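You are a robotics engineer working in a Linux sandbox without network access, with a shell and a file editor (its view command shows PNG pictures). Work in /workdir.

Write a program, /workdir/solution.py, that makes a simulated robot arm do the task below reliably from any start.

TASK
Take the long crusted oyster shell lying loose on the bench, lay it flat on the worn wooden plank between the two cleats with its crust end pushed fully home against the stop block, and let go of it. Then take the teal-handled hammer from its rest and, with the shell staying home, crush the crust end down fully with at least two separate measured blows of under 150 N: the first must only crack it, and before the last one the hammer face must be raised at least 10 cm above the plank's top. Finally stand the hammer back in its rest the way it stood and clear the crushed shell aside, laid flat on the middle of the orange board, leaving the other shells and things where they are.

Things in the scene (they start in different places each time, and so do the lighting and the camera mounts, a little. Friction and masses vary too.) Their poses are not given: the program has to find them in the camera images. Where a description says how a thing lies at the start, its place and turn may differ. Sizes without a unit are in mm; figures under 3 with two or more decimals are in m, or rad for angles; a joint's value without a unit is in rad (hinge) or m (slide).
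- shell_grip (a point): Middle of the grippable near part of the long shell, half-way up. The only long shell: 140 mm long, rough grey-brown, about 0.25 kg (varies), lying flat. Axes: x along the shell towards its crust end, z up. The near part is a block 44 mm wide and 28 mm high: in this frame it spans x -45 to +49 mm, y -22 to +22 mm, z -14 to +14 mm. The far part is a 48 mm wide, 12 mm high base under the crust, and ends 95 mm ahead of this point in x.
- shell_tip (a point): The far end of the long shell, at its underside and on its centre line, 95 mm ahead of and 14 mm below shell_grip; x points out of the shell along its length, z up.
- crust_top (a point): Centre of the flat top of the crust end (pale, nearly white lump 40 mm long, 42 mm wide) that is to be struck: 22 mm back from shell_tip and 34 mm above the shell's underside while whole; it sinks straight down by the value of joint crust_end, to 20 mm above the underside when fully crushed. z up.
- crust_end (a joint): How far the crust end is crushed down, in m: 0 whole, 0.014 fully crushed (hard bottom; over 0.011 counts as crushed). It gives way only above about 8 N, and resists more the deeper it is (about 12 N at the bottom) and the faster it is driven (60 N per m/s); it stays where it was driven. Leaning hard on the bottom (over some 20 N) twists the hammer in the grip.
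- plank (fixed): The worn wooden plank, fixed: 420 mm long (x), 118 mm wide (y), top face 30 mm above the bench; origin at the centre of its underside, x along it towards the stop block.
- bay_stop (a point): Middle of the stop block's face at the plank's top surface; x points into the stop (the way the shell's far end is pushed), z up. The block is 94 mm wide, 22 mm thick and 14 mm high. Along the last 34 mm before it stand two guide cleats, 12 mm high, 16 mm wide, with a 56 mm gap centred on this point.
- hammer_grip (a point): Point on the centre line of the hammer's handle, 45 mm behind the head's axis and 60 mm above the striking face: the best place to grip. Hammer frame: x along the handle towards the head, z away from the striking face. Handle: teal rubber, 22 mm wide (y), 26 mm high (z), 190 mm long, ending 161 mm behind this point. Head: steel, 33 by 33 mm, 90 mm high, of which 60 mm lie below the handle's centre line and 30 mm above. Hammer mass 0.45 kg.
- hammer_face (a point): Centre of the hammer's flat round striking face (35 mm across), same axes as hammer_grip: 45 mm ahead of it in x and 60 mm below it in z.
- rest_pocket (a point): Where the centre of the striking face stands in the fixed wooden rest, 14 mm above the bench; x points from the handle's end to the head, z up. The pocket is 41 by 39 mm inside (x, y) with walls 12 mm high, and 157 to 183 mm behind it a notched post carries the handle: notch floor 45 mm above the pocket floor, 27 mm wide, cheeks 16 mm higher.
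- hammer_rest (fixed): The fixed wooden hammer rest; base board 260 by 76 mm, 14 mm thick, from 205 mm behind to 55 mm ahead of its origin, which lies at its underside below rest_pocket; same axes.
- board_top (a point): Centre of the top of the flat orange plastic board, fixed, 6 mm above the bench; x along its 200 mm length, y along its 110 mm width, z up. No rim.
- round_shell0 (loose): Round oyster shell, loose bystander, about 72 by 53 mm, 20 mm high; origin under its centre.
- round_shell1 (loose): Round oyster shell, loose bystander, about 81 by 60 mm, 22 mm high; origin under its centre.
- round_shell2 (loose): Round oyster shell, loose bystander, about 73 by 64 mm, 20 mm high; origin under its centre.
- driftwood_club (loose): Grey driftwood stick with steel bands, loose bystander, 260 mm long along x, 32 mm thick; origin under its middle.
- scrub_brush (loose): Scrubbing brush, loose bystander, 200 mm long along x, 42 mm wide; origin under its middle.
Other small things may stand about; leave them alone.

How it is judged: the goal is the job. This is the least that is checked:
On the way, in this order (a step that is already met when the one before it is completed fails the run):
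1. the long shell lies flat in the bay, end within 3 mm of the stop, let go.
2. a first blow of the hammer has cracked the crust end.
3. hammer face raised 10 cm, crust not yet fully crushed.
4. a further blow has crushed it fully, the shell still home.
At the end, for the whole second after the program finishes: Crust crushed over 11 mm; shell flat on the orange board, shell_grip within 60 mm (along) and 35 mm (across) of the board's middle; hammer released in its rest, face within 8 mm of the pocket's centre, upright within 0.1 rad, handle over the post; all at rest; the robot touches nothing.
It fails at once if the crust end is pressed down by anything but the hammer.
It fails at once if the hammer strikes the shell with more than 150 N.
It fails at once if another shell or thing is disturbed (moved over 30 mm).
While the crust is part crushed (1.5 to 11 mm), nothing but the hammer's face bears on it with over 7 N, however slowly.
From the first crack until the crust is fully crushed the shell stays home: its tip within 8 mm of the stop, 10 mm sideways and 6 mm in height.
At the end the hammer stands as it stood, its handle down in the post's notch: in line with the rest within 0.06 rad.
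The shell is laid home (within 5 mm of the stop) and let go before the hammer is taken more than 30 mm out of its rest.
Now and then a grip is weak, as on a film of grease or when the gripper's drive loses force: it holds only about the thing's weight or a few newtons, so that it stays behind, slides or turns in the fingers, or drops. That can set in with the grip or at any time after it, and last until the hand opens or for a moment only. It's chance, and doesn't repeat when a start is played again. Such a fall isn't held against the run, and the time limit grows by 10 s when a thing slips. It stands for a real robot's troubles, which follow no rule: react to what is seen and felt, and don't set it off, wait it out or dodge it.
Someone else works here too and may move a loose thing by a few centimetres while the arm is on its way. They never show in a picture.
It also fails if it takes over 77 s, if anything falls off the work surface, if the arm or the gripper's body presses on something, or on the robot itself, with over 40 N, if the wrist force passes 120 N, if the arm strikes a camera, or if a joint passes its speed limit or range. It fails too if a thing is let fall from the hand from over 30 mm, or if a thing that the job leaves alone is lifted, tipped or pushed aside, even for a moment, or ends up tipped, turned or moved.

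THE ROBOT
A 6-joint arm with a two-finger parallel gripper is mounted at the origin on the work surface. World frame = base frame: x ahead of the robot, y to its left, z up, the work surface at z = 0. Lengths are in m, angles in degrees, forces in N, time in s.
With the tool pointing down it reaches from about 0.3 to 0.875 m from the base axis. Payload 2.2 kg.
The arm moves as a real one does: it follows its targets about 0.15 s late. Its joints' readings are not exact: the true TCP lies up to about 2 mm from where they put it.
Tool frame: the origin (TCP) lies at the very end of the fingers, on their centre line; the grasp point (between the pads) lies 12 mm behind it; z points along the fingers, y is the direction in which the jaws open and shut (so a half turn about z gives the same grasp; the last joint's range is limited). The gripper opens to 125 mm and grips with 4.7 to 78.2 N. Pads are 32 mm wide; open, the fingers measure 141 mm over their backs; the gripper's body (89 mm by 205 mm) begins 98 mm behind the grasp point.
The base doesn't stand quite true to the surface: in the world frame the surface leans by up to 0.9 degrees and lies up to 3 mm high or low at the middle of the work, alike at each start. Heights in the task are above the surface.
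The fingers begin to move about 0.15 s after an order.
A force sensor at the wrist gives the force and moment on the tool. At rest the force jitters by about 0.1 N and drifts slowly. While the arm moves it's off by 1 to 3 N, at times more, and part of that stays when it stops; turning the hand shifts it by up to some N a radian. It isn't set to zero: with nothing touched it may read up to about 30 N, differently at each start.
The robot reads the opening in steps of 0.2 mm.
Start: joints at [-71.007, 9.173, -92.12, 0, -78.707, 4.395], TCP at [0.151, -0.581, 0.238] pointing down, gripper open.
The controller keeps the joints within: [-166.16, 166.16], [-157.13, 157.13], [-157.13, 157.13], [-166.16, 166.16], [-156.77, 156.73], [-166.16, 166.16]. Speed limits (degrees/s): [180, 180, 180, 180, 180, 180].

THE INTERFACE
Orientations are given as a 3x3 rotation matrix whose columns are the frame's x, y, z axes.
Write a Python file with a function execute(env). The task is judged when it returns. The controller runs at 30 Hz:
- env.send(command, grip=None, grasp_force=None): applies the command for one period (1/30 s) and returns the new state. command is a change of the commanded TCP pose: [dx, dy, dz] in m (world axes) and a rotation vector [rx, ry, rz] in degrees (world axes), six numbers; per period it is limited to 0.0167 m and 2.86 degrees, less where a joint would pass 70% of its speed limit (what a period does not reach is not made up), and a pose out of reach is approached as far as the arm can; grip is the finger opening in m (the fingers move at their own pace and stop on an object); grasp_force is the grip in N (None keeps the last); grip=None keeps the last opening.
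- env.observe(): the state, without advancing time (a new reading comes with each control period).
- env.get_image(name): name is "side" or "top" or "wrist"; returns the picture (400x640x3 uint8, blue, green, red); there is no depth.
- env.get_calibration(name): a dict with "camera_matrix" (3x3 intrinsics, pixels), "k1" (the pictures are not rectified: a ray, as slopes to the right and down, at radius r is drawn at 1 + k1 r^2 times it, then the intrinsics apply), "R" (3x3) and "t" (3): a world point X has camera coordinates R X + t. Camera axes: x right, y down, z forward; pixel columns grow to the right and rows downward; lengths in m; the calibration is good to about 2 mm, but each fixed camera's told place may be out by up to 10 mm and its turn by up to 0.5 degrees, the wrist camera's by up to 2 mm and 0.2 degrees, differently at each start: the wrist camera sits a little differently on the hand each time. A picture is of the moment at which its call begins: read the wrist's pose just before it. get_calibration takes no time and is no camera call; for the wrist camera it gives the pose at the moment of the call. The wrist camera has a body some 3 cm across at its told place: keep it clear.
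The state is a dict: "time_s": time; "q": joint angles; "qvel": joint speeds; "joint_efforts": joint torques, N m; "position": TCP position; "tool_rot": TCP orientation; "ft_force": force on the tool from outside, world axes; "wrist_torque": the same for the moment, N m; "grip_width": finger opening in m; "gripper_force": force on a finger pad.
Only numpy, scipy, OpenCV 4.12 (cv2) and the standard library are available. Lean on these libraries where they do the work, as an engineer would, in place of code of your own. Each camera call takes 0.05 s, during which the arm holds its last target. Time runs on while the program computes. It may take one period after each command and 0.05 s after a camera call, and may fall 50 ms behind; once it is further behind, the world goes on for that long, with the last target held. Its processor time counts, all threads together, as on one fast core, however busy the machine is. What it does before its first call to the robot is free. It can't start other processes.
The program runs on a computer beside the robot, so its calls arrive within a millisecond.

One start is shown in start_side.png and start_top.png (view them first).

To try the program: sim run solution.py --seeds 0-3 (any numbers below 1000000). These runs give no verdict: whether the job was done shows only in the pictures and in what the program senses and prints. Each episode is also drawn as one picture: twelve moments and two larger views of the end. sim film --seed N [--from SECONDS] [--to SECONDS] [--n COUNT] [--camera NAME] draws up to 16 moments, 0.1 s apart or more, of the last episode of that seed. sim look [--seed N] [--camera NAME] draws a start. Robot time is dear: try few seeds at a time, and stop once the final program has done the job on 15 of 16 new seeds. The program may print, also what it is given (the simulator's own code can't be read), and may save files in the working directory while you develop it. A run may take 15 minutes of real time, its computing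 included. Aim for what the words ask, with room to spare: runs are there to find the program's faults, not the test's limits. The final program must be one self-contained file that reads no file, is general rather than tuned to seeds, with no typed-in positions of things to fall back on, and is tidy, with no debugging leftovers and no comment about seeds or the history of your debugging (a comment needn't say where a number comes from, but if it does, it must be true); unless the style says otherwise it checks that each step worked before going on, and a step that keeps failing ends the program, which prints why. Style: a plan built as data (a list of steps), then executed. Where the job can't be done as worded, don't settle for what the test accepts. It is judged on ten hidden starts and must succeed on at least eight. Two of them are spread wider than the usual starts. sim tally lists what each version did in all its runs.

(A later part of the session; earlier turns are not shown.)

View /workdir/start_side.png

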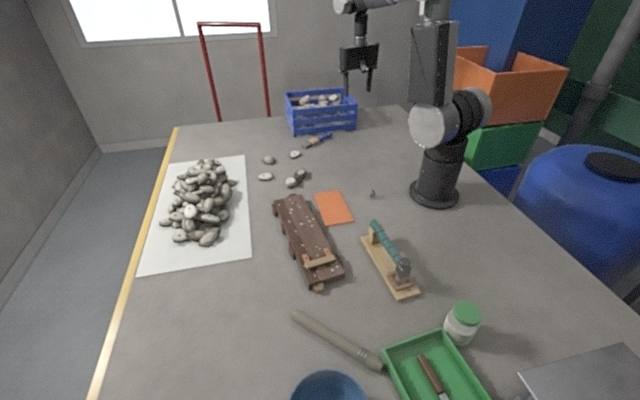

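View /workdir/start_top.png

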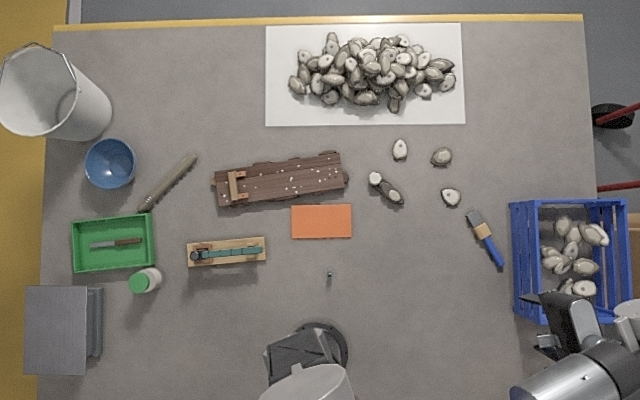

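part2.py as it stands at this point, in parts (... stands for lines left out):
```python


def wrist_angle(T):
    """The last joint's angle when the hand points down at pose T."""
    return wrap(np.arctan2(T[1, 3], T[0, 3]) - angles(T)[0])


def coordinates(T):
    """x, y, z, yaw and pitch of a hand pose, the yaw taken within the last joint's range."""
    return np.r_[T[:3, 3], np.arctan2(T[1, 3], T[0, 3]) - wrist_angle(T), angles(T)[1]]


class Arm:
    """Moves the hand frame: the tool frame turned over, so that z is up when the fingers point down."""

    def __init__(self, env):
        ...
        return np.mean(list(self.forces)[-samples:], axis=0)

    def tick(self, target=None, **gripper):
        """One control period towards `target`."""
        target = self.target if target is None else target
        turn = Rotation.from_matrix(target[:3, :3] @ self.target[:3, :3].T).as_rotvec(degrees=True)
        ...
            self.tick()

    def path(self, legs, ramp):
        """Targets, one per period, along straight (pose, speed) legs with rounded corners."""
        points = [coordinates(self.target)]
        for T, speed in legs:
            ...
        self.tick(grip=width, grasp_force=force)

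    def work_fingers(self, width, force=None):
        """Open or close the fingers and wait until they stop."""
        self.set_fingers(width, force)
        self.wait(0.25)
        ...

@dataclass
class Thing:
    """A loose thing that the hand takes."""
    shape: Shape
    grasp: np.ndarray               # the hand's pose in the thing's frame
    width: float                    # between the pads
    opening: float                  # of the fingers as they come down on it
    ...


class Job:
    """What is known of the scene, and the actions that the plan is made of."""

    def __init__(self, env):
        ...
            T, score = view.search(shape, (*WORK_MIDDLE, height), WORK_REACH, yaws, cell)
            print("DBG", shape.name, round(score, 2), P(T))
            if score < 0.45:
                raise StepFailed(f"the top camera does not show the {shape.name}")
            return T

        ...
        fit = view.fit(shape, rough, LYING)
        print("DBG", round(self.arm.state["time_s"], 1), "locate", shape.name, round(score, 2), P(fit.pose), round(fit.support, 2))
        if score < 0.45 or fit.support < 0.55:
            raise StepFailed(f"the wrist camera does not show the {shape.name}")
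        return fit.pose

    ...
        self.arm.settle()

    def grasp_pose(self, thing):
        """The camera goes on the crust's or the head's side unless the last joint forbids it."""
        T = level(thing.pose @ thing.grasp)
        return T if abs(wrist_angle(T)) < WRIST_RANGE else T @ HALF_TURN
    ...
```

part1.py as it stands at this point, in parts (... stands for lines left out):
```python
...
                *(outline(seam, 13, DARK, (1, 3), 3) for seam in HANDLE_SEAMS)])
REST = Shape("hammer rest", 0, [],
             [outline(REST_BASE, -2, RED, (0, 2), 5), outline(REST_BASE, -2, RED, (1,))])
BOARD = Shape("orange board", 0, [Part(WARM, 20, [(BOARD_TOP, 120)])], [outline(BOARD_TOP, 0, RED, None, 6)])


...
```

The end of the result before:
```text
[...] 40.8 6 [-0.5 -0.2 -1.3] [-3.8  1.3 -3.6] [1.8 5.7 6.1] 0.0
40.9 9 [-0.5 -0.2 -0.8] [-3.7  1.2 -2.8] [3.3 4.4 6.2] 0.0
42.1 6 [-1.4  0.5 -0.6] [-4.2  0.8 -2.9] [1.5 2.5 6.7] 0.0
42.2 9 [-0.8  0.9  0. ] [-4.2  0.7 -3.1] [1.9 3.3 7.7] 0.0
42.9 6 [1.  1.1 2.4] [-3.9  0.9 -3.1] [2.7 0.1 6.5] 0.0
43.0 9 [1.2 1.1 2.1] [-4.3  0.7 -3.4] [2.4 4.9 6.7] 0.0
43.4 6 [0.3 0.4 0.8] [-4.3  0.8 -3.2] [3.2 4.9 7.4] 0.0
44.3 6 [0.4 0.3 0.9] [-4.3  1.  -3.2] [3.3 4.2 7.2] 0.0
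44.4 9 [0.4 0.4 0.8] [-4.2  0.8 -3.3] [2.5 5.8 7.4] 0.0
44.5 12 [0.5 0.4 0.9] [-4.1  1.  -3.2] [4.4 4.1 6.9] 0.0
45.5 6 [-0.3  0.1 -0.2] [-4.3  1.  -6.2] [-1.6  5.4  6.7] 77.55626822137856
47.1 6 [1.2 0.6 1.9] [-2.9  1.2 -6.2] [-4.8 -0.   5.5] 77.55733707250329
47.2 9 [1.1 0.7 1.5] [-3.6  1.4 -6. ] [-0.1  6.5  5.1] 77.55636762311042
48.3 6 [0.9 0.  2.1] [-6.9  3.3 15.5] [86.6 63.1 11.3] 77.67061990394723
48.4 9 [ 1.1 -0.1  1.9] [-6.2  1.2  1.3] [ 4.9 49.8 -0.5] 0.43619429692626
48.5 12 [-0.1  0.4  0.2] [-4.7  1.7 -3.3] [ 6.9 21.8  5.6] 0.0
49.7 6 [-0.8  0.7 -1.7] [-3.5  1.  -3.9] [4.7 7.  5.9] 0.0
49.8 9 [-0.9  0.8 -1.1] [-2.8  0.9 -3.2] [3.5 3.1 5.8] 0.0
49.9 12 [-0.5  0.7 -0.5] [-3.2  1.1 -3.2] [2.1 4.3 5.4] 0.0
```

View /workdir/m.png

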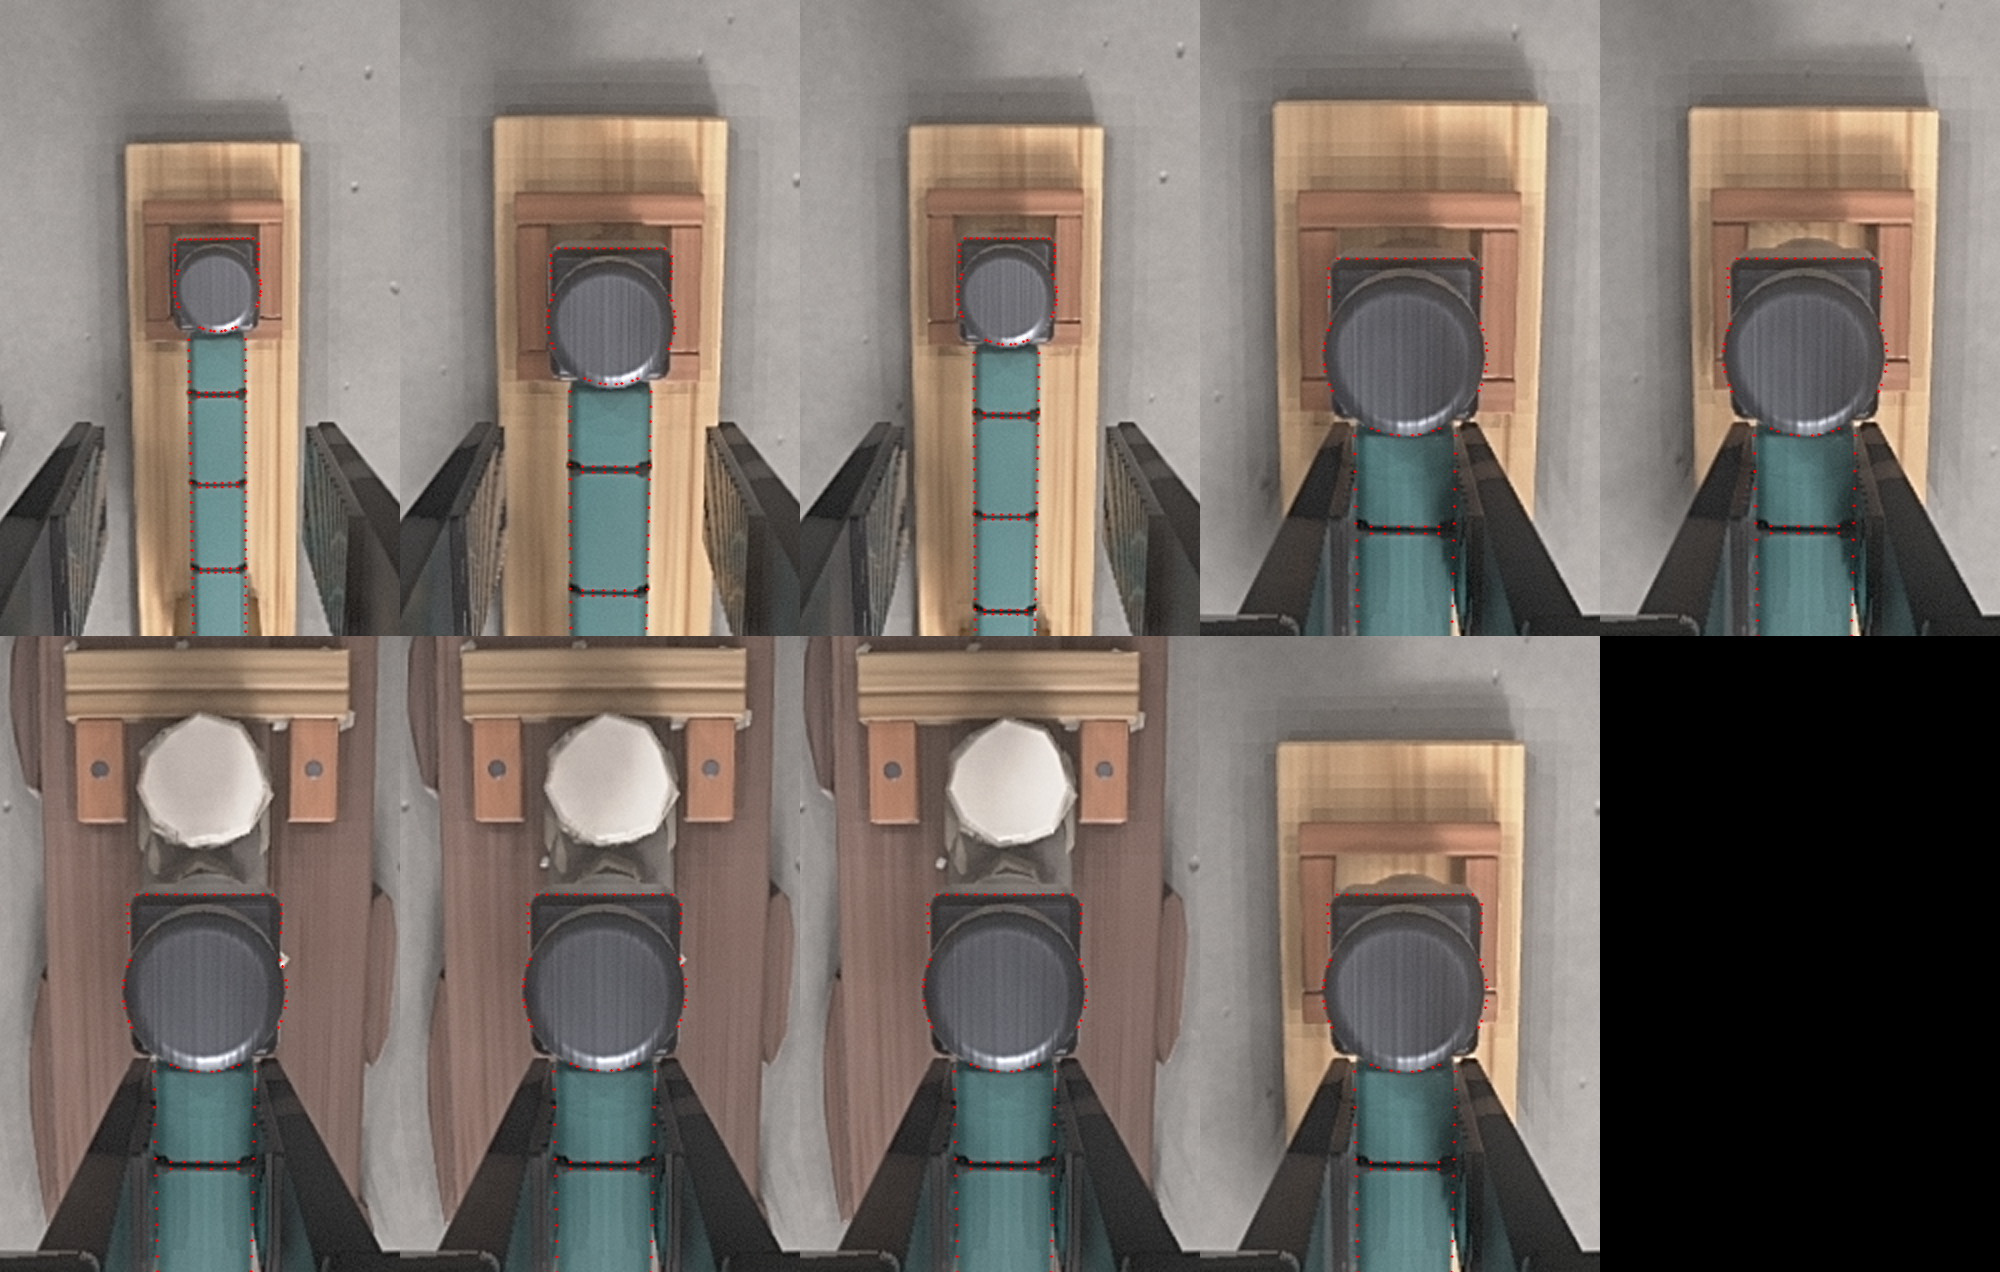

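```bash
cd /workdir; cat > part2.py <<'E'


# ----------------------------------------------------------------------- arm

FAST, BRISK, SLOW = 0.45, 0.25, 0.1     # travel speeds, m/s
TURN_SPEED = 80 * DEG
WRIST_SPEED = 115 * DEG                 # of the last joint
WRIST_RANGE = 158 * DEG                 # of the last joint, with a margin
FULL_GRIP, LIGHT_GRIP = 78.0, 4.7
START = pose(0.151, -0.581, 0.238, -75.4 * DEG)     # the arm's commanded pose at the start
FLIP = np.diag([1.0, -1.0, -1.0])
DOWN = np.array([0.0, 0.0, -1.0])


def wrist_angle(T):
    """The last joint's angle when the hand points down at pose T."""
    return wrap(np.arctan2(T[1, 3], T[0, 3]) - angles(T)[0])


def coordinates(T):
    """x, y, z, yaw and pitch of a hand pose, the yaw taken within the last joint's range."""
    return np.r_[T[:3, 3], np.arctan2(T[1, 3], T[0, 3]) - wrist_angle(T), angles(T)[1]]


class Arm:
    """Moves the hand frame: the tool frame turned over, so that z is up when the fingers point down."""

    def __init__(self, env):
        self.env = env
        self.state = env.observe()
        self.target = START
        self.forces = deque([self.state["ft_force"]], maxlen=4)
        self.least_width = 0.0      # a narrower opening means that the load has gone

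    @property
    def hand(self):
        T = pose(*self.state["position"])
        T[:3, :3] = self.state["tool_rot"] @ FLIP
        return T

    @property
    def width(self):
        return self.state["grip_width"]

    def force(self, samples=4):
        return np.mean(list(self.forces)[-samples:], axis=0)

    def tick(self, target=None, **gripper):
        """One control period towards `target`."""
        target = self.target if target is None else target
        turn = Rotation.from_matrix(target[:3, :3] @ self.target[:3, :3].T).as_rotvec(degrees=True)
        self.state = self.env.send(np.r_[target[:3, 3] - self.target[:3, 3], turn], **gripper)
        self.target = target
        self.forces.append(self.state["ft_force"])
        if self.width < self.least_width:
            self.least_width = 0.0
            raise StepFailed("the load fell out of the fingers")

    def wait(self, seconds):
        for _ in range(round(seconds * RATE)):
            self.tick()

    def path(self, legs, ramp):
        """Targets, one per period, along straight (pose, speed) legs with rounded corners."""
        points = [coordinates(self.target)]
        for T, speed in legs:
            start, end = points[-1], coordinates(T)
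            swing = np.arctan2(end[1], end[0]) - np.arctan2(start[1], start[0])
            seconds = max(np.linalg.norm(end[:3] - start[:3]) / speed,
                          np.linalg.norm(end[3:] - start[3:]) / TURN_SPEED,
                          abs(end[3] - start[3] - 1.3 * swing) / WRIST_SPEED)
            points.extend(np.linspace(start, end, int(seconds * RATE) + 2)[1:])
        half = round(ramp * RATE / 2)
        window = np.hanning(2 * half + 3)[1:-1]
        padded = np.pad(points, ((half, half), (0, 0)), mode="edge")
        smooth = convolve1d(padded, window / window.sum(), axis=0, mode="nearest")
        return [pose(*point) for point in smooth[1:]]

    def move(self, *legs, ramp=0.4):
        for target in self.path(legs, ramp):
            self.tick(target)

    def travel(self, T, clearance, *by_way_of):
        """Go to T, crossing the bench no lower than `clearance`, and come to rest there."""
        def aloft(point):
            return raised(point, max(0.0, clearance - point[2, 3]))

        self.move((aloft(self.target), BRISK), *((aloft(point), FAST) for point in (*by_way_of, T)),
                  (T, BRISK))
        self.wait(0.3)
        if separation(self.hand, T) > 5 * MM or abs(angles(relative(T, self.hand))[0]) > 1 * DEG:
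            self.wait(0.4)          # the controller has cut some commands short: make them up
            self.target = self.hand
            self.move((T, SLOW))
            self.wait(0.3)

    def feel(self, direction, distance, speed, limit, zero=None):
        """Move straight on, but stop if something resists with `limit`.  True if it did."""
        zero = self.force() if zero is None else zero
        end = pose(*distance * direction) @ self.target
        for target in self.path([(end, speed)], 0.2) + [end] * 4:
            self.tick(target)
            if (zero - self.force(2)) @ direction > limit:
                lead = (self.target[:3, 3] - self.hand[:3, 3]) @ direction
                self.tick(pose(*-np.clip(lead, 0, 15 * MM) * direction) @ self.target)
                self.wait(0.1)
                return True
        return False

    def lower(self, height):
        """Let the load down, expecting it to land at hand height `height`.  Returns how early it did."""
        zero = self.force()
        if not self.feel(DOWN, max(0.0, self.target[2, 3] - height - 3 * MM), 0.05, 5, zero):
            self.feel(DOWN, 10 * MM, 0.015, 3.5, zero)
        return self.hand[2, 3] - height

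    def set_fingers(self, width, force=None):
        self.least_width = 0.0
        self.tick(grip=width, grasp_force=force)

    def work_fingers(self, width, force=None):
        """Open or close the fingers and wait until they stop."""
        self.set_fingers(width, force)
        self.wait(0.25)
        for _ in range(RATE):
            before = self.width
            self.tick()
            if abs(self.width - before) < 0.5 * MM:
                break

    def look(self, camera="wrist"):
        self.state = self.env.observe()
        return View(camera, self.env.get_calibration(camera), self.env.get_image(camera))


# ----------------------------------------------------------------------- job

HALF_TURN = pose(yaw=np.pi)
WORK_MIDDLE, WORK_REACH = (0.53, 0.0), (0.23, 0.56)     # the stretch of bench that is searched

# How far x, y, z, yaw, pitch and roll may be off when a fit begins.
LYING = np.array([10 * MM, 10 * MM, 8 * MM, 5 * DEG, 0.7 * DEG, 0.7 * DEG])
LEANING = np.array([10 * MM, 10 * MM, 15 * MM, 5 * DEG, 15 * DEG, 5 * DEG])
NUDGED = np.array([4 * MM, 4 * MM, 0.3 * MM, 0.2 * DEG, 0.1 * DEG, 0.1 * DEG])
HELD = np.array([5 * MM, 2 * MM, 5 * MM, 0.3 * DEG, 5 * DEG, 0.2 * DEG])

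SHELL_TIP = pose(95 * MM, 0, -14 * MM)
CRUST_MIDDLE = pose(73 * MM, 0, 20 * MM)
HAMMER_FACE = pose(45 * MM, 0, -60 * MM)

BLOW_SPEED = 0.18
ARM_GIVE = 2.5 * MM         # the arm stops this far short under the crust's resistance
CRACK_DEPTH, FULL_DEPTH = 5.5 * MM, 14 * MM
BOTTOM_FORCE = 15.0         # more than the crust resists with, less than twists the hammer


@dataclass
class Thing:
    """A loose thing that the hand takes."""
    shape: Shape
    grasp: np.ndarray               # the hand's pose in the thing's frame
    width: float                    # between the pads
    opening: float                  # of the fingers as they come down on it
    weight: float
    pose: np.ndarray = None         # where it was last seen or put
    in_hand: np.ndarray = None      # its pose in the hand's frame while it is held

    def hand_for(self, T):
        """The hand pose that brings the held thing to pose T."""
        return T @ np.linalg.inv(self.in_hand)


def require(condition, complaint):
    if not condition:
        raise StepFailed(complaint)


class Job:
    """What is known of the scene, and the actions that the plan is made of."""

    def __init__(self, env):
        self.arm = Arm(env)
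        self.shell = Thing(SHELL, pose(15 * MM, 0, -9 * MM), 44 * MM, 68 * MM, 2.5)
        self.hammer = Thing(HAMMER, pose(6 * MM, 0, -22 * MM), 22 * MM, 50 * MM, 4.4)
        self.bay = self.rest = self.board = None
        self.cracked = False
        self.extra_depth = 0.0      # added to the blows when one has fallen short

    # Looking

    def survey(self):
        view = self.arm.look("top")

        def find(shape, height, step, cell):
            T, score = view.search(shape, (*WORK_MIDDLE, height), WORK_REACH,
                                   np.arange(0, 360, step) * DEG, cell)
            DBG(self, shape.name, round(score, 2), T)
            require(score > 0.45, f"the top camera does not show the {shape.name}")
            return T

        self.bay = find(PLANK, 30 * MM, 5, 8 * MM)
        self.board = find(BOARD, 6 * MM, 8, 10 * MM)
        self.hammer.pose = find(HAMMER, 74 * MM, 6, 6 * MM)
        self.shell.pose = find(SHELL, 14 * MM, 10, 4 * MM)

    def locate(self, view, shape, near, reach, turn, cell=3 * MM):
        """Find a shape that lies about level within `reach` and `turn` of the pose `near`."""
        step = 8 * DEG if shape is SHELL else 3 * DEG
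        yaws = angles(near)[0] + step * np.arange(-round(turn / step), round(turn / step) + 1)
        rough, score = view.search(shape, near[:3, 3], reach, yaws, cell)
        fit = view.fit(shape, rough, LYING)
        DBG(self, "locate", shape.name, round(score, 2), fit.pose, round(fit.support, 2))
        require(score > 0.45 and fit.support > 0.55, f"the wrist camera does not show the {shape.name}")
        return fit.pose

    def measure_board(self):
        if self.board[:3, 0] @ self.bay[:3, 0] < 0:
            self.board = self.board @ HALF_TURN
        self.arm.set_fingers(self.shell.opening)
        self.arm.travel(self.board @ pose(-15 * MM, 0, 210 * MM), 0.2)
        self.board = level(self.locate(self.arm.look(), BOARD, self.board, 40 * MM, 6 * DEG, 5 * MM))

    def measure_bay(self):
        self.arm.travel(self.bay @ pose(-55 * MM, 0, 120 * MM), 0.15)
        self.bay = level(self.locate(self.arm.look(), BAY, self.bay, 40 * MM, 6 * DEG))

    def see_in_hand(self, thing, view, spread=HELD):
        fit = view.fit(thing.shape, self.arm.hand @ thing.in_hand, spread)
        seen = relative(self.arm.hand, fit.pose)
        DBG(self, "in hand", thing.shape.name, seen, round(fit.support, 2), round(self.arm.width * 1e3, 1), round(self.arm.state["gripper_force"]))
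        return Fit(seen, fit.support)

    def check_grip(self, thing):
        """Fail if the held thing has slid or turned in the fingers.  Returns the picture."""
        view = self.arm.look()
        seen = self.see_in_hand(thing, view)
        slip = relative(thing.in_hand, seen.pose)
        require(seen.support > 0.4 and np.linalg.norm(slip[:3, 3]) < 6 * MM and abs(angles(slip)[1]) < 9 * DEG,
                f"the {thing.shape.name} has slipped in the fingers")
        return view

    # Taking things

    def grasp_pose(self, thing):
        """The camera goes on the crust's or the head's side unless the last joint forbids it."""
        T = level(thing.pose @ thing.grasp)
        return T if abs(wrist_angle(T)) < WRIST_RANGE else T @ HALF_TURN

    def take(self, thing):
        """From above the thing: look once more, grip it, and lift it just enough to feel its weight."""
        arm, name = self.arm, thing.shape.name
        grasp = self.grasp_pose(thing)
        arm.travel(raised(grasp, 42 * MM), 0.0, raised(grasp, 70 * MM))
        fit = arm.look().fit(thing.shape, thing.pose, LYING)
        DBG(self, "near", relative(thing.pose, fit.pose), round(fit.support, 2))
        require(fit.support > 0.55 and np.linalg.norm((fit.pose - thing.pose)[:2, 3]) < 4 * MM,
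                f"the {name} has moved")
        require(not arm.feel(DOWN, 42 * MM, SLOW, 8), f"the fingers met something beside the {name}")
        arm.wait(0.1)
        unloaded = arm.force(3)
        arm.work_fingers(0.0, FULL_GRIP)
        require(abs(arm.width - thing.width) < 5 * MM, f"the fingers missed the {name}")
        arm.least_width = thing.width - 8 * MM
        expected = relative(arm.hand, thing.pose)
        thing.in_hand = pose(expected[0, 3], 0, expected[2, 3], 0 if expected[0, 0] > 0 else np.pi)
        DBG(self, "expect", thing.in_hand)
        seen = self.see_in_hand(thing, arm.look(), NUDGED)
        require(seen.support > 0.4, f"the {name} does not lie in the hand as it should")
        thing.in_hand[:2, 3] = seen.pose[:2, 3]
        self.see_in_hand(thing, arm.look())
        arm.move((raised(arm.target, 9 * MM), 0.05), ramp=0.2)
        arm.wait(0.3)
        DBG(self, "weight", (unloaded - arm.force()).round(1))
        require((unloaded - arm.force())[2] > thing.weight / 2, f"the {name} stayed behind")
        self.check_grip(thing)

    def let_go(self, thing):
        thing.pose = self.arm.hand @ thing.in_hand
        thing.in_hand = None
        self.arm.work_fingers(thing.opening, FULL_GRIP)

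    # The shell

    def pick_shell(self):
        shell, arm = self.shell, self.arm
        arm.set_fingers(shell.opening)
        arm.travel(raised(self.grasp_pose(shell), 115 * MM), 0.14)
        shell.pose = self.locate(arm.look(), SHELL, shell.pose, 60 * MM, 40 * DEG)
        self.take(shell)

    def seat_shell(self):
        shell, arm = self.shell, self.arm
        home = shell.hand_for(self.bay @ np.linalg.inv(SHELL_TIP))
        ahead = self.bay[:3, 0]

        def short_of_home(distance):
            return pose(*-distance * ahead) @ home

        behind = np.clip((home - arm.target)[:3, 3] @ ahead, 10 * MM, 200 * MM)
        arm.travel(raised(short_of_home(10 * MM), 22 * MM), home[2, 3] + 25 * MM, short_of_home(behind))
        self.check_grip(shell)
        early = arm.lower(home[2, 3])
        DBG(self, "landed", round(early * 1e3, 1), arm.force().round(1))
        require(early < 5 * MM, "the shell did not come down flat between the cleats")
        arm.move((raised(arm.target, 1 * MM), SLOW), ramp=0.1)
        arm.wait(0.25)
        felt = arm.feel(ahead, 18 * MM, 0.02, 6)
        DBG(self, "stop", felt, relative(home, arm.hand), arm.force().round(1))
        self.let_go(shell)

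    def check_shell_home(self):
        shell, arm = self.shell, self.arm
        arm.travel(raised(arm.target, 95 * MM), 0.0)
        view = arm.look()
        shell.pose = self.locate(view, SHELL, shell.pose, 20 * MM, 8 * DEG)
        tip = relative(self.bay, shell.pose @ SHELL_TIP)
        DBG(self, "tip", tip)
        require(tip[0, 3] > -2 * MM and np.abs(tip[1:3, 3]).max() < 6 * MM, "the shell is not home")

    def lay_shell(self):
        shell, arm = self.shell, self.arm
        spot = shell.hand_for(self.board @ pose(-20 * MM, 0, 14 * MM))
        ahead = self.bay[:3, 0]
        abreast = pose(*np.clip((spot - arm.target)[:3, 3] @ ahead, -200 * MM, 0) * ahead) @ arm.target
        clearance = spot[2, 3] + self.bay[2, 3] - self.board[2, 3] + 22 * MM
        arm.travel(raised(spot, 18 * MM), clearance, abreast)
        self.check_grip(shell)
        early = arm.lower(spot[2, 3])
        DBG(self, "landed", round(early * 1e3, 1), arm.force().round(1))
        require(early < 8 * MM, "the shell did not come down flat on the board")
        self.let_go(shell)

    def check_shell_on_board(self):
        shell, arm = self.shell, self.arm
        arm.travel(raised(arm.target, 120 * MM), 0.0)
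        shell.pose = self.locate(arm.look(), SHELL, shell.pose, 30 * MM, 16 * DEG)
        place = relative(self.board, shell.pose)
        DBG(self, "on board", place)
        require(np.all(np.abs(place[:3, 3] - (0, 0, 14 * MM)) < (40 * MM, 20 * MM, 10 * MM)),
                "the shell is not on the middle of the board")

    # The hammer

    def pick_hammer(self):
        hammer, arm = self.hammer, self.arm
        arm.set_fingers(hammer.opening)
        arm.travel(raised(self.grasp_pose(hammer), 130 * MM), 0.15)
        view = arm.look()
        hammer.pose = level(self.locate(view, HAMMER, hammer.pose, 45 * MM, 9 * DEG))
        if self.rest is None:
            fit = view.fit(REST, hammer.pose @ HAMMER_FACE, LYING)
            require(fit.support > 0.55, "the hammer does not stand in its rest")
            self.rest = level(fit.pose)
        DBG(self, "rest", self.rest, relative(self.rest, hammer.pose @ HAMMER_FACE))
        hammer.pose[2, 3] = self.rest[2, 3] - HAMMER_FACE[2, 3]
        self.take(hammer)

    def striking_pose(self):
        """The hand pose in which the hammer's face just touches the whole crust."""
        crust = self.bay @ np.linalg.inv(SHELL_TIP) @ CRUST_MIDDLE
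        return self.hammer.hand_for(crust @ np.linalg.inv(HAMMER_FACE))

    def aim_hammer(self):
        """Stop just short of the crust, where the camera sees it past the hammer's head."""
        touch = self.striking_pose()
        self.arm.travel(touch @ pose(-45 * MM, 0, 25 * MM), touch[2, 3] + 25 * MM)
        self.check_grip(self.hammer)

    def check_crust_home(self):
        view = self.arm.look()
        fit = view.fit(CRUST, self.shell.pose, NUDGED)
        tip = relative(self.bay, fit.pose @ SHELL_TIP)
        DBG(self, "crust", tip, round(fit.support, 2))
        require(fit.support > 0.3 and np.abs(tip[:2, 3]).max() < 7 * MM, "the shell has left its place")

    def strike(self, lift, depth):
        """One blow from `lift` above the whole crust to `depth` into it.  Returns the force felt before it."""
        arm, touch = self.arm, self.striking_pose()
        arm.travel(raised(touch, lift), 0.0)
        self.check_grip(self.hammer)
        zero = arm.force()
        bottom = raised(touch, -depth - ARM_GIVE - self.extra_depth)
        # The run-up is smooth; the stroke is then cut off at full speed.
        for target in arm.path([(raised(bottom, -50 * MM), BLOW_SPEED)], 0.4):
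            if target[2, 3] < bottom[2, 3]:
                break
            arm.tick(target)
        for _ in range(9):
            arm.tick(bottom)
            DBG(self, "blow", relative(touch, arm.hand)[:3, 3] * 1e3, arm.force(1) - zero)
        return zero

    def crack(self):
        arm = self.arm
        zero = self.strike(45 * MM, CRACK_DEPTH)
        resisted = (arm.force(2) - zero)[2]
        depth = (self.striking_pose() - arm.hand)[2, 3]
        DBG(self, "crack", round(resisted, 1), round(depth * 1e3, 1))
        require(resisted > 6 and depth > 3 * MM, "the first blow did not crack the crust")
        self.cracked = True

    def crush(self):
        arm = self.arm
        zero = self.strike(82 * MM, FULL_DEPTH)
        bottomed = ((arm.force(2) - zero)[2] > BOTTOM_FORCE
                    or arm.feel(DOWN, 4 * MM, 0.01, BOTTOM_FORCE, zero))
        depth = (self.striking_pose() - arm.hand)[2, 3]
        DBG(self, "crush", bottomed, round(depth * 1e3, 1))
        require(bottomed and depth > 11.5 * MM, "the blow did not crush the crust fully")

    def stow_hammer(self):
        hammer, arm = self.hammer, self.arm
        seat = hammer.hand_for(self.rest @ np.linalg.inv(HAMMER_FACE))
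        arm.travel(raised(seat, 26 * MM), self.striking_pose()[2, 3] + 20 * MM)
        view = self.check_grip(hammer)
        fit = view.fit(REST, self.rest, NUDGED)
        DBG(self, "rest again", relative(self.rest, fit.pose), round(fit.support, 2), relative(seat, arm.hand))
        early = arm.lower(seat[2, 3])
        DBG(self, "landed", round(early * 1e3, 1), arm.force().round(1))
        require(early < 5 * MM, "the hammer did not go into its rest")
        self.let_go(hammer)

    def check_hammer_stowed(self):
        hammer, arm = self.hammer, self.arm
        arm.travel(raised(arm.target, 100 * MM), 0.0)
        hammer.pose = self.locate(arm.look(), HAMMER, hammer.pose, 20 * MM, 6 * DEG)
        face = relative(self.rest, hammer.pose @ HAMMER_FACE)
        DBG(self, "stood", face)


def DBG(job, *a):
    np.set_printoptions(suppress=True, linewidth=200, precision=1)
    print(" ", round(job.arm.state["time_s"], 1), *(np.r_[x[:3, 3] * 1e3, angles(x) / DEG] if np.shape(x) == (4, 4) else x for x in a))


def execute(env):
    job = Job(env)
    for f in "survey measure_board measure_bay pick_shell seat_shell check_shell_home pick_hammer aim_hammer check_crust_home crack crush stow_hammer check_hammer_stowed pick_shell lay_shell check_shell_on_board".split():
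        print("==", f, round(job.arm.state["time_s"], 1))
        getattr(job, f)()
E
python3 - <<'E'
s=open('/workdir/part1.py').read()
s=s.replace('def wrap(','def separation(A, B):\n    return np.linalg.norm(A[:3, 3] - B[:3, 3])\n\n\ndef wrap(')
s=s.replace("[outline(BOARD_TOP, 0, RED, None, 6)]","[outline(BOARD_TOP, 0, WARM, None, 6)]")
open('/workdir/part1.py','w').write(s)
E
cat part1.py part2.py rec.py > dev.py; sim run dev.py --seeds 2-4
```

```text
seed 2: ran (40.47 s, 0.2 s of it while the program computed)
  peaks (forces smoothed over 0.04 s; joint_speed as a share of its limit): {'wrist_N': 13.48, 'joint_speed': 0.33}; upsets: ['long_shell was moved 19 mm at 5.7 s']
  printed:
    == survey 0.0
      0.0 plank 0.8 [683.2 278.8  30.   80.    0.    0. ]
      0.0 orange board 0.9 [480. -10.   6. -96.   0.   0.]
      0.0 hammer 0.77 [511.2 313.6  74.   84.    0.    0. ]
      0.0 long shell 0.82 [ 657.8 -223.7   14.    80.     0.     0. ]
    == measure_board 0.0
      3.0 locate orange board 0.92 [470.9 -16.4   0.2  85.5   0.1  -0.1] 1.0
    == measure_bay 3.0
      4.6 locate bay 0.81 [667.  269.4  30.6  82.7  -0.   -0. ] 0.88
    == pick_shell 4.6
      6.5 locate long shell 0.78 [ 664.5 -234.7   15.5   83.1   -0.1   -0. ] 0.8
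      7.5 near [ 0.3 -0.1 -0.4 -0.  -0.2 -0. ] 0.75
      8.8 expect [-15.3   0.    8.2   0.    0.    0. ]
      8.8 in hand long shell [-14.8  -1.2   8.2   0.1  -0.   -0. ] 0.62 43.7 78
      8.8 in hand long shell [-14.2  -1.3   8.1   0.   -2.3  -0. ] 0.61 43.7 78
      9.6 weight [ 0.3 -0.1  3.5]
      9.6 in hand long shell [-14.1  -1.3   8.2   0.   -2.3   0. ] 0.59 43.7 78
    == seat_shell 9.6
      11.5 in hand long shell [-14.2  -1.4   7.8  -0.   -2.7   0. ] 0.62 43.7 78
      12.8 landed 1.9 [-3.3 -0.7 -9.6]
      14.2 stop True [-0.   0.1  3.1  0.1  0.3  0.1] [ -3.5  -8.3 -13.2]
    == check_shell_home 14.6
      15.6 locate long shell 0.86 [655.4 174.6  46.6  83.2  -0.2  -0. ] 0.78
      15.6 tip [-0.5  0.3  2.4  0.4 -0.2 -0. ]
    == pick_hammer 15.6
      16.9 locate hammer 0.68 [504.  310.6  70.5  82.6  -0.3  -0.1] 0.87
      16.9 rest [511.9 356.   12.5  82.5   0.    0. ] [-1.1  2.  -1.9  0.1  0.   0. ]
      18.0 near [ 0.2  0.4 -1.1  0.  -0.3 -0.1] 0.79
      19.2 expect [-6.4  0.  21.3  0.   0.   0. ]
      19.2 in hand hammer [-6.1 -0.2 21.3 -0.  -0.   0. ] 0.66 21.3 78
      19.3 in hand hammer [-5.5 -0.2 21.1 -0.  -2.2 -0. ] 0.73 21.3 78
      20.0 weight [0.4 0.3 4.6]
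      20.0 in hand hammer [-5.4 -0.2 21.2  0.  -2.1 -0. ] 0.75 21.3 78
    == aim_hammer 20.0
      21.6 in hand hammer [-5.4 -0.4 21.2 -0.  -2.1 -0. ] 0.63 21.3 78
    == check_crust_home 21.6
      21.7 crust [-0.8  0.3  2.4  0.4 -0.2 -0. ] 0.61
    == crack 21.7
      22.6 in hand hammer [-5.3 -0.4 21.5 -0.  -2.1  0. ] 0.59 21.3 78
      23.2 blow [ 0.2 -0.1 10.8] [0.5 0.3 0.1]
      23.2 blow [-0.   0.3  4.9] [ 1.5  0.3 -0.2]
      23.3 blow [-0.4  0.9 -0.4] [-1.   0.5  7.3]
      23.3 blow [-0.6  0.8 -3.3] [-1.2  0.1  8.1]
      23.3 blow [-0.5  0.7 -4.2] [-2.1 -0.1  9.2]
      23.4 blow [-0.4  0.6 -4.5] [-3.1 -0.8 10.4]
      23.4 blow [-0.3  0.2 -4.9] [-2.8 -0.9  9.8]
      23.4 blow [-0.4 -0.  -5.1] [-3.  -1.2  9.5]
      23.5 blow [-0.4 -0.4 -5.3] [-2.8 -1.6  9.6]
      23.5 crack 9.6 5.3
    == crush 23.5
      24.4 in hand hammer [-5.3 -0.4 21.2 -0.  -2.3 -0. ] 0.61 21.3 78
      25.2 blow [ 0.4 -0.2  5.4] [ 0.9 -0.3 -0.9]
      25.3 blow [ 0.4 -0.2 -0.4] [ 0.6  0.3 -0.6]
      25.3 blow [ 0.2  0.1 -5.9] [-0.   0.5  1.5]
      25.4 blow [-0.1  0.1 -9.4] [-1.6 -1.3  9.7]
      25.4 blow [ -0.1  -0.1 -10.7] [-2.5 -0.9 11.3]
      25.4 blow [ -0.   -0.1 -11.3] [-3.  -1.4 12.3]
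      25.4 blow [  0.1  -0.1 -11.9] [-3.3 -1.9 11.8]
      25.5 blow [  0.   -0.2 -12.5] [-3.9 -1.5 12.1]
      25.5 blow [  0.   -0.2 -12.8] [-3.8 -1.3 11.8]
      26.1 crush True 14.0
    == stow_hammer 26.1
      27.6 in hand hammer [-5.4 -0.2 21.1  0.  -2.2 -0. ] 0.73 21.3 78
      27.6 rest again [ 0.4  0.3  0.   0.1 -0.  -0. ] 0.76 [ 0.3 -1.6 27.5 -0.1 -0.1 -0.1]
      29.1 landed 0.0 [-6.2 -2.3 -4.8]
    == check_hammer_stowed 29.5
      30.5 locate hammer 0.69 [506.2 311.3  70.8  82.5  -0.3  -0.1] 0.9
      30.5 stood [ 0.3 -0.2 -1.4 -0.  -0.3 -0.1]
    == pick_shell 30.5
      31.9 locate long shell 0.89 [657.9 174.2  46.2  82.7  -0.1  -0. ] 0.81
      32.9 near [ 0.5  0.  -0.3 -0.3 -0.1 -0. ] 0.78
      34.1 expect [-15.4   0.    8.3   0.    0.    0. ]
      34.1 in hand long shell [-14.8  -1.8   8.2  -0.1   0.    0. ] 0.62 43.7 78
      34.2 in hand long shell [-15.6  -1.7   8.2  -0.2   2.2   0. ] 0.73 43.7 78
      34.9 weight [ 0.  -0.   3.5]
      34.9 in hand long shell [-15.4  -1.7   8.5  -0.2   1.9   0. ] 0.7 43.7 78
    == lay_shell 34.9
      36.8 in hand long shell [-15.4  -1.7   8.7  -0.1   2.2   0. ] 0.79 43.7 78
      37.6 landed 4.0 [ -3.7  -0.4 -10. ]
    == check_shell_on_board 38.0
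      39.1 locate long shell 0.89 [469.7 -36.6  18.3  85.6  -0.1  -0. ] 0.84
      39.1 on board [-20.2  -0.4  18.2   0.1  -0.1  -0. ]
    saved d/r2164694.pk t 39.1667
seed 3: ran (23.84 s, 0.11 s of it while the program computed)
  peaks (forces smoothed over 0.04 s; joint_speed as a share of its limit): {'wrist_N': 8.79, 'joint_speed': 0.52}; upsets: ['long_shell was moved 25 mm at 6.3 s']
  printed:
    == survey 0.0
      0.0 plank 0.79 [578. 217.  30.  90.   0.   0.]
      0.0 orange board 0.91 [ 420. -160.    6.   88.    0.    0.]
      0.0 hammer 0.7 [314.8 250.4  74.  -96.    0.    0. ]
      0.0 long shell 0.85 [ 513.8 -384.3   14.   -80.     0.     0. ]
    == measure_board 0.0
      3.0 locate orange board 0.92 [ 417.3 -153.9    1.3   87.     0.    -0.1] 1.0
    == measure_bay 3.0
      4.7 locate bay 0.79 [575.1 217.9  29.7  91.3  -0.    0.1] 0.98
    == pick_shell 4.7
      7.8 locate long shell 0.86 [ 500.3 -355.3   15.2  -80.6   -0.2   -0. ] 0.63
      8.8 near [-0.4 -0.2 -0.9 -0.1 -0.2  0. ] 0.64
      10.0 expect [-14.9   0.    8.2   0.    0.    0. ]
      10.0 in hand long shell [-15.1  -0.7   8.2   0.   -0.   -0. ] 0.5 43.9 77
      10.1 in hand long shell [-14.5  -0.8   7.9   0.   -2.    0. ] 0.55 43.9 77
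      10.8 weight [ 0.1 -0.2  3.3]
      10.8 in hand long shell [-14.5  -0.9   7.8   0.   -2.1   0. ] 0.59 43.9 77
    == seat_shell 10.8
      14.4 in hand long shell [-16.   -1.2   5.5  -0.3  -0.2   0. ] 0.44 43.9 77
      15.4 landed 4.6 [ 0.4 -2.   1.6]
      16.8 stop True [ 0.3 -0.2  6.3  0.2  0.3  0.1] [  1.9 -10.3  -1.4]
    == check_shell_home 17.2
      18.2 locate long shell 0.85 [577.5 122.   46.6  90.4  -0.2  -0. ] 0.79
      18.2 tip [-0.9 -1.7  3.2 -1.  -0.2 -0. ]
    == pick_hammer 18.2
      21.4 locate hammer 0.61 [313.1 255.8  75.7 -95.1  -0.1   0. ] 0.6
      21.4 rest [310.1 210.9   9.9 -95.1   0.    0. ] [-0.  -1.   5.8 -0.1  0.   0. ]
      22.5 near [-1.  -0.5  3.2 -0.  -0.   0. ] 0.54
    Traceback (most recent call last):
      File "/workdir/dev.py", line 721, in execute
        try:_execute(w)
            ~~~~~~~~^^^
      File "/workdir/dev.py", line 707, in execute
        getattr(job, f)()
        ~~~~~~~~~~~~~~~^^
      File "/workdir/dev.py", line 623, in pick_hammer
        self.take(hammer)
        ~~~~~~~~~^^^^^^^^
      File "/workdir/dev.py", line 523, in take
        require(fit.support > 0.55 and np.linalg.norm((fit.pose - thing.pose)[:2, 3]) < 4 * MM,
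        ~~~~~~~^^^^^^^^^^^^^^^^^^^^^^^^^^^^^^^^^^^^^^^^^^^^^^^^^^^^^^^^^^^^^^^^^^^^^^^^^^^^^^^^
      File "/workdir/dev.py", line 442, in require
        raise StepFailed(complaint)
    program.StepFailed: the hammer has moved
    
    saved d/r2164401.pk t 22.5417
seed 4: ran (40.43 s, 0.2 s of it while the program computed)
  peaks (forces smoothed over 0.04 s; joint_speed as a share of its limit): {'wrist_N': 12.41, 'joint_speed': 0.34}
  printed:
    == survey 0.0
      0.0 plank 0.8 [611.2 334.8  30.   80.    0.    0. ]
      0.0 orange board 0.9 [ 400. -150.    6.  -88.    0.    0.]
      0.0 hammer 0.72 [451.2 247.6  74.   84.    0.    0. ]
      0.0 long shell 0.78 [ 574.  -192.1   14.    90.     0.     0. ]
    == measure_board 0.0
      3.1 locate orange board 0.92 [ 406.5 -154.8   -1.1   91.5    0.1   -0.1] 0.97
    == measure_bay 3.1
      5.1 locate bay 0.82 [609.5 327.9  28.2  82.8  -0.1   0. ] 0.99
    == pick_shell 5.1
      7.0 locate long shell 0.77 [ 578.4 -194.8   13.1   86.9   -0.1   -0. ] 0.79
      8.0 near [ 0.3 -0.1 -0.5 -0.2 -0.3 -0. ] 0.76
      9.3 expect [-15.3   0.    8.2   0.    0.    0. ]
      9.3 in hand long shell [-14.6  -0.9   8.2   0.   -0.   -0. ] 0.58 43.7 78
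      9.3 in hand long shell [-13.9  -1.    7.9   0.   -2.3   0. ] 0.59 43.7 78
      10.1 weight [0.3 0.2 2.9]
      10.1 in hand long shell [-13.9  -1.1   8.1   0.   -2.4   0. ] 0.58 43.7 78
    == seat_shell 10.1
      12.0 in hand long shell [-13.7  -1.    8.1   0.   -3.3   0. ] 0.55 43.7 78
      13.3 landed 2.4 [-2.8  2.  -1.3]
      14.8 stop True [0.2 0.2 3.5 0.1 0.4 0.1] [-2.9 -5.5 -4.5]
    == check_shell_home 15.2
      16.1 locate long shell 0.85 [597.5 233.4  45.5  83.2  -0.2  -0. ] 0.75
      16.1 tip [-0.1  0.7  3.7  0.4 -0.2 -0. ]
    == pick_hammer 16.1
      17.4 locate hammer 0.69 [454.6 255.5  68.5  85.5  -0.3  -0.1] 0.78
      17.4 rest [459.6 299.9  10.4  85.5   0.    0. ] [ 0.3  1.5 -1.9  0.   0.   0. ]
      18.5 near [ 0.5  0.2 -0.5  0.2 -0.2  0. ] 0.73
      19.7 expect [-6.5  0.  21.2  0.   0.   0. ]
      19.7 in hand hammer [-6.   0.1 21.2  0.  -0.  -0. ] 0.65 21.3 78
      19.8 in hand hammer [-5.3  0.1 21.1  0.  -2.  -0. ] 0.76 21.3 78
      20.5 weight [ 0.  -0.2  4.7]
      20.5 in hand hammer [-5.2  0.  21.1  0.  -2.2 -0. ] 0.66 21.3 78
    == aim_hammer 20.5
      21.9 in hand hammer [-5.3 -0.1 21.5 -0.  -1.8  0. ] 0.61 21.3 78
    == check_crust_home 21.9
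      22.0 crust [-0.8  0.7  3.7  0.4 -0.3 -0. ] 0.54
    == crack 22.0
      22.9 in hand hammer [-5.3 -0.  21.4  0.  -1.9  0. ] 0.57 21.3 78
      23.5 blow [ 0.1 -0.2 10.9] [-0.6  0.7 -0.8]
      23.6 blow [-0.1  0.2  5. ] [ 0.8  0.1 -2.3]
      23.6 blow [-0.5  0.7 -0.3] [-1.8 -0.2  7.9]
      23.6 blow [-0.5  0.6 -2.9] [-1.3 -0.1  7.9]
      23.7 blow [-0.5  0.4 -3.9] [-2.9 -1.   9.6]
      23.7 blow [-0.4  0.3 -4.4] [-2.9 -1.4 10.5]
      23.7 blow [-0.3  0.1 -4.9] [-2.8 -1.8 10.7]
      23.8 blow [-0.4 -0.2 -5.3] [-2.8 -1.8  9.8]
      23.8 blow [-0.3 -0.5 -5.4] [-2.4 -2.6 10.2]
      23.8 crack 10.0 5.4
    == crush 23.8
      24.8 in hand hammer [-5.2 -0.1 21.6 -0.  -2.   0. ] 0.63 21.3 78
      25.6 blow [ 0.5 -0.1  5.4] [ 0.4 -0.7  0. ]
      25.6 blow [ 0.5 -0.1 -0.4] [-0.1  0.  -1. ]
      25.6 blow [ 0.3  0.2 -6. ] [-0.3 -0.2  2.7]
      25.7 blow [ 0.   0.2 -9.4] [-1.4 -0.7 10.1]
      25.7 blow [  0.1   0.1 -10.8] [-2.8 -1.1 11.8]
      25.8 blow [  0.2   0.  -11.5] [-3.9 -2.1 12.6]
      25.8 blow [  0.2   0.  -12.2] [-4.  -2.2 12.6]
      25.8 blow [  0.2   0.  -12.7] [-3.8 -1.9 12.1]
      25.9 blow [  0.2  -0.1 -13.1] [-4.1 -2.2 11.9]
      26.3 crush True 13.3
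    == stow_hammer 26.3
      27.6 in hand hammer [-5.3  0.1 21.2  0.  -1.9 -0. ] 0.75 21.3 78
      27.6 rest again [ 0.5  0.2  0.  -0.  -0.   0. ] 0.82 [ 0.8 -1.4 27.6 -0.  -0.1 -0.1]
      29.2 landed -0.0 [-5.6  0.9  4. ]
    == check_hammer_stowed 29.6
      30.6 locate hammer 0.65 [456.1 255.2  69.9  85.8  -0.4  -0. ] 0.71
      30.6 stood [ 0.6  0.2 -0.2  0.3 -0.4 -0. ]
    == pick_shell 30.6
      31.8 locate long shell 0.87 [599.6 232.9  44.7  82.8  -0.1  -0. ] 0.82
      32.8 near [ 0.5 -0.1 -0.3 -0.3 -0.1 -0. ] 0.85
      34.0 expect [-15.4   0.    8.2   0.    0.    0. ]
      34.0 in hand long shell [-14.8  -1.4   8.2  -0.1   0.    0. ] 0.64 43.7 78
      34.1 in hand long shell [-15.5  -1.3   8.2  -0.1   2.1   0. ] 0.77 43.7 78
      34.8 weight [0.2 0.1 3. ]
      34.8 in hand long shell [-15.1  -1.5   6.9  -0.1   2.    0. ] 0.74 43.7 78
    == lay_shell 34.8
      36.9 in hand long shell [-15.4  -1.5   6.6  -0.1   3.1   0. ] 0.74 43.7 78
      37.6 landed 5.3 [-3.4  3.5  4.3]
    == check_shell_on_board 38.0
      39.1 locate long shell 0.87 [ 407.7 -175.2   16.1   91.4   -0.1   -0. ] 0.89
      39.1 on board [-20.4  -0.7  17.2  -0.1  -0.1  -0. ]
    saved d/r2164724.pk t 39.1333
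seed 2 drawn, picture: /workdir/pics/film_6_2.png
seed 3 drawn, picture: /workdir/pics/film_6_3.png
seed 4 drawn, picture: /workdir/pics/film_6_4.png
3 run
```

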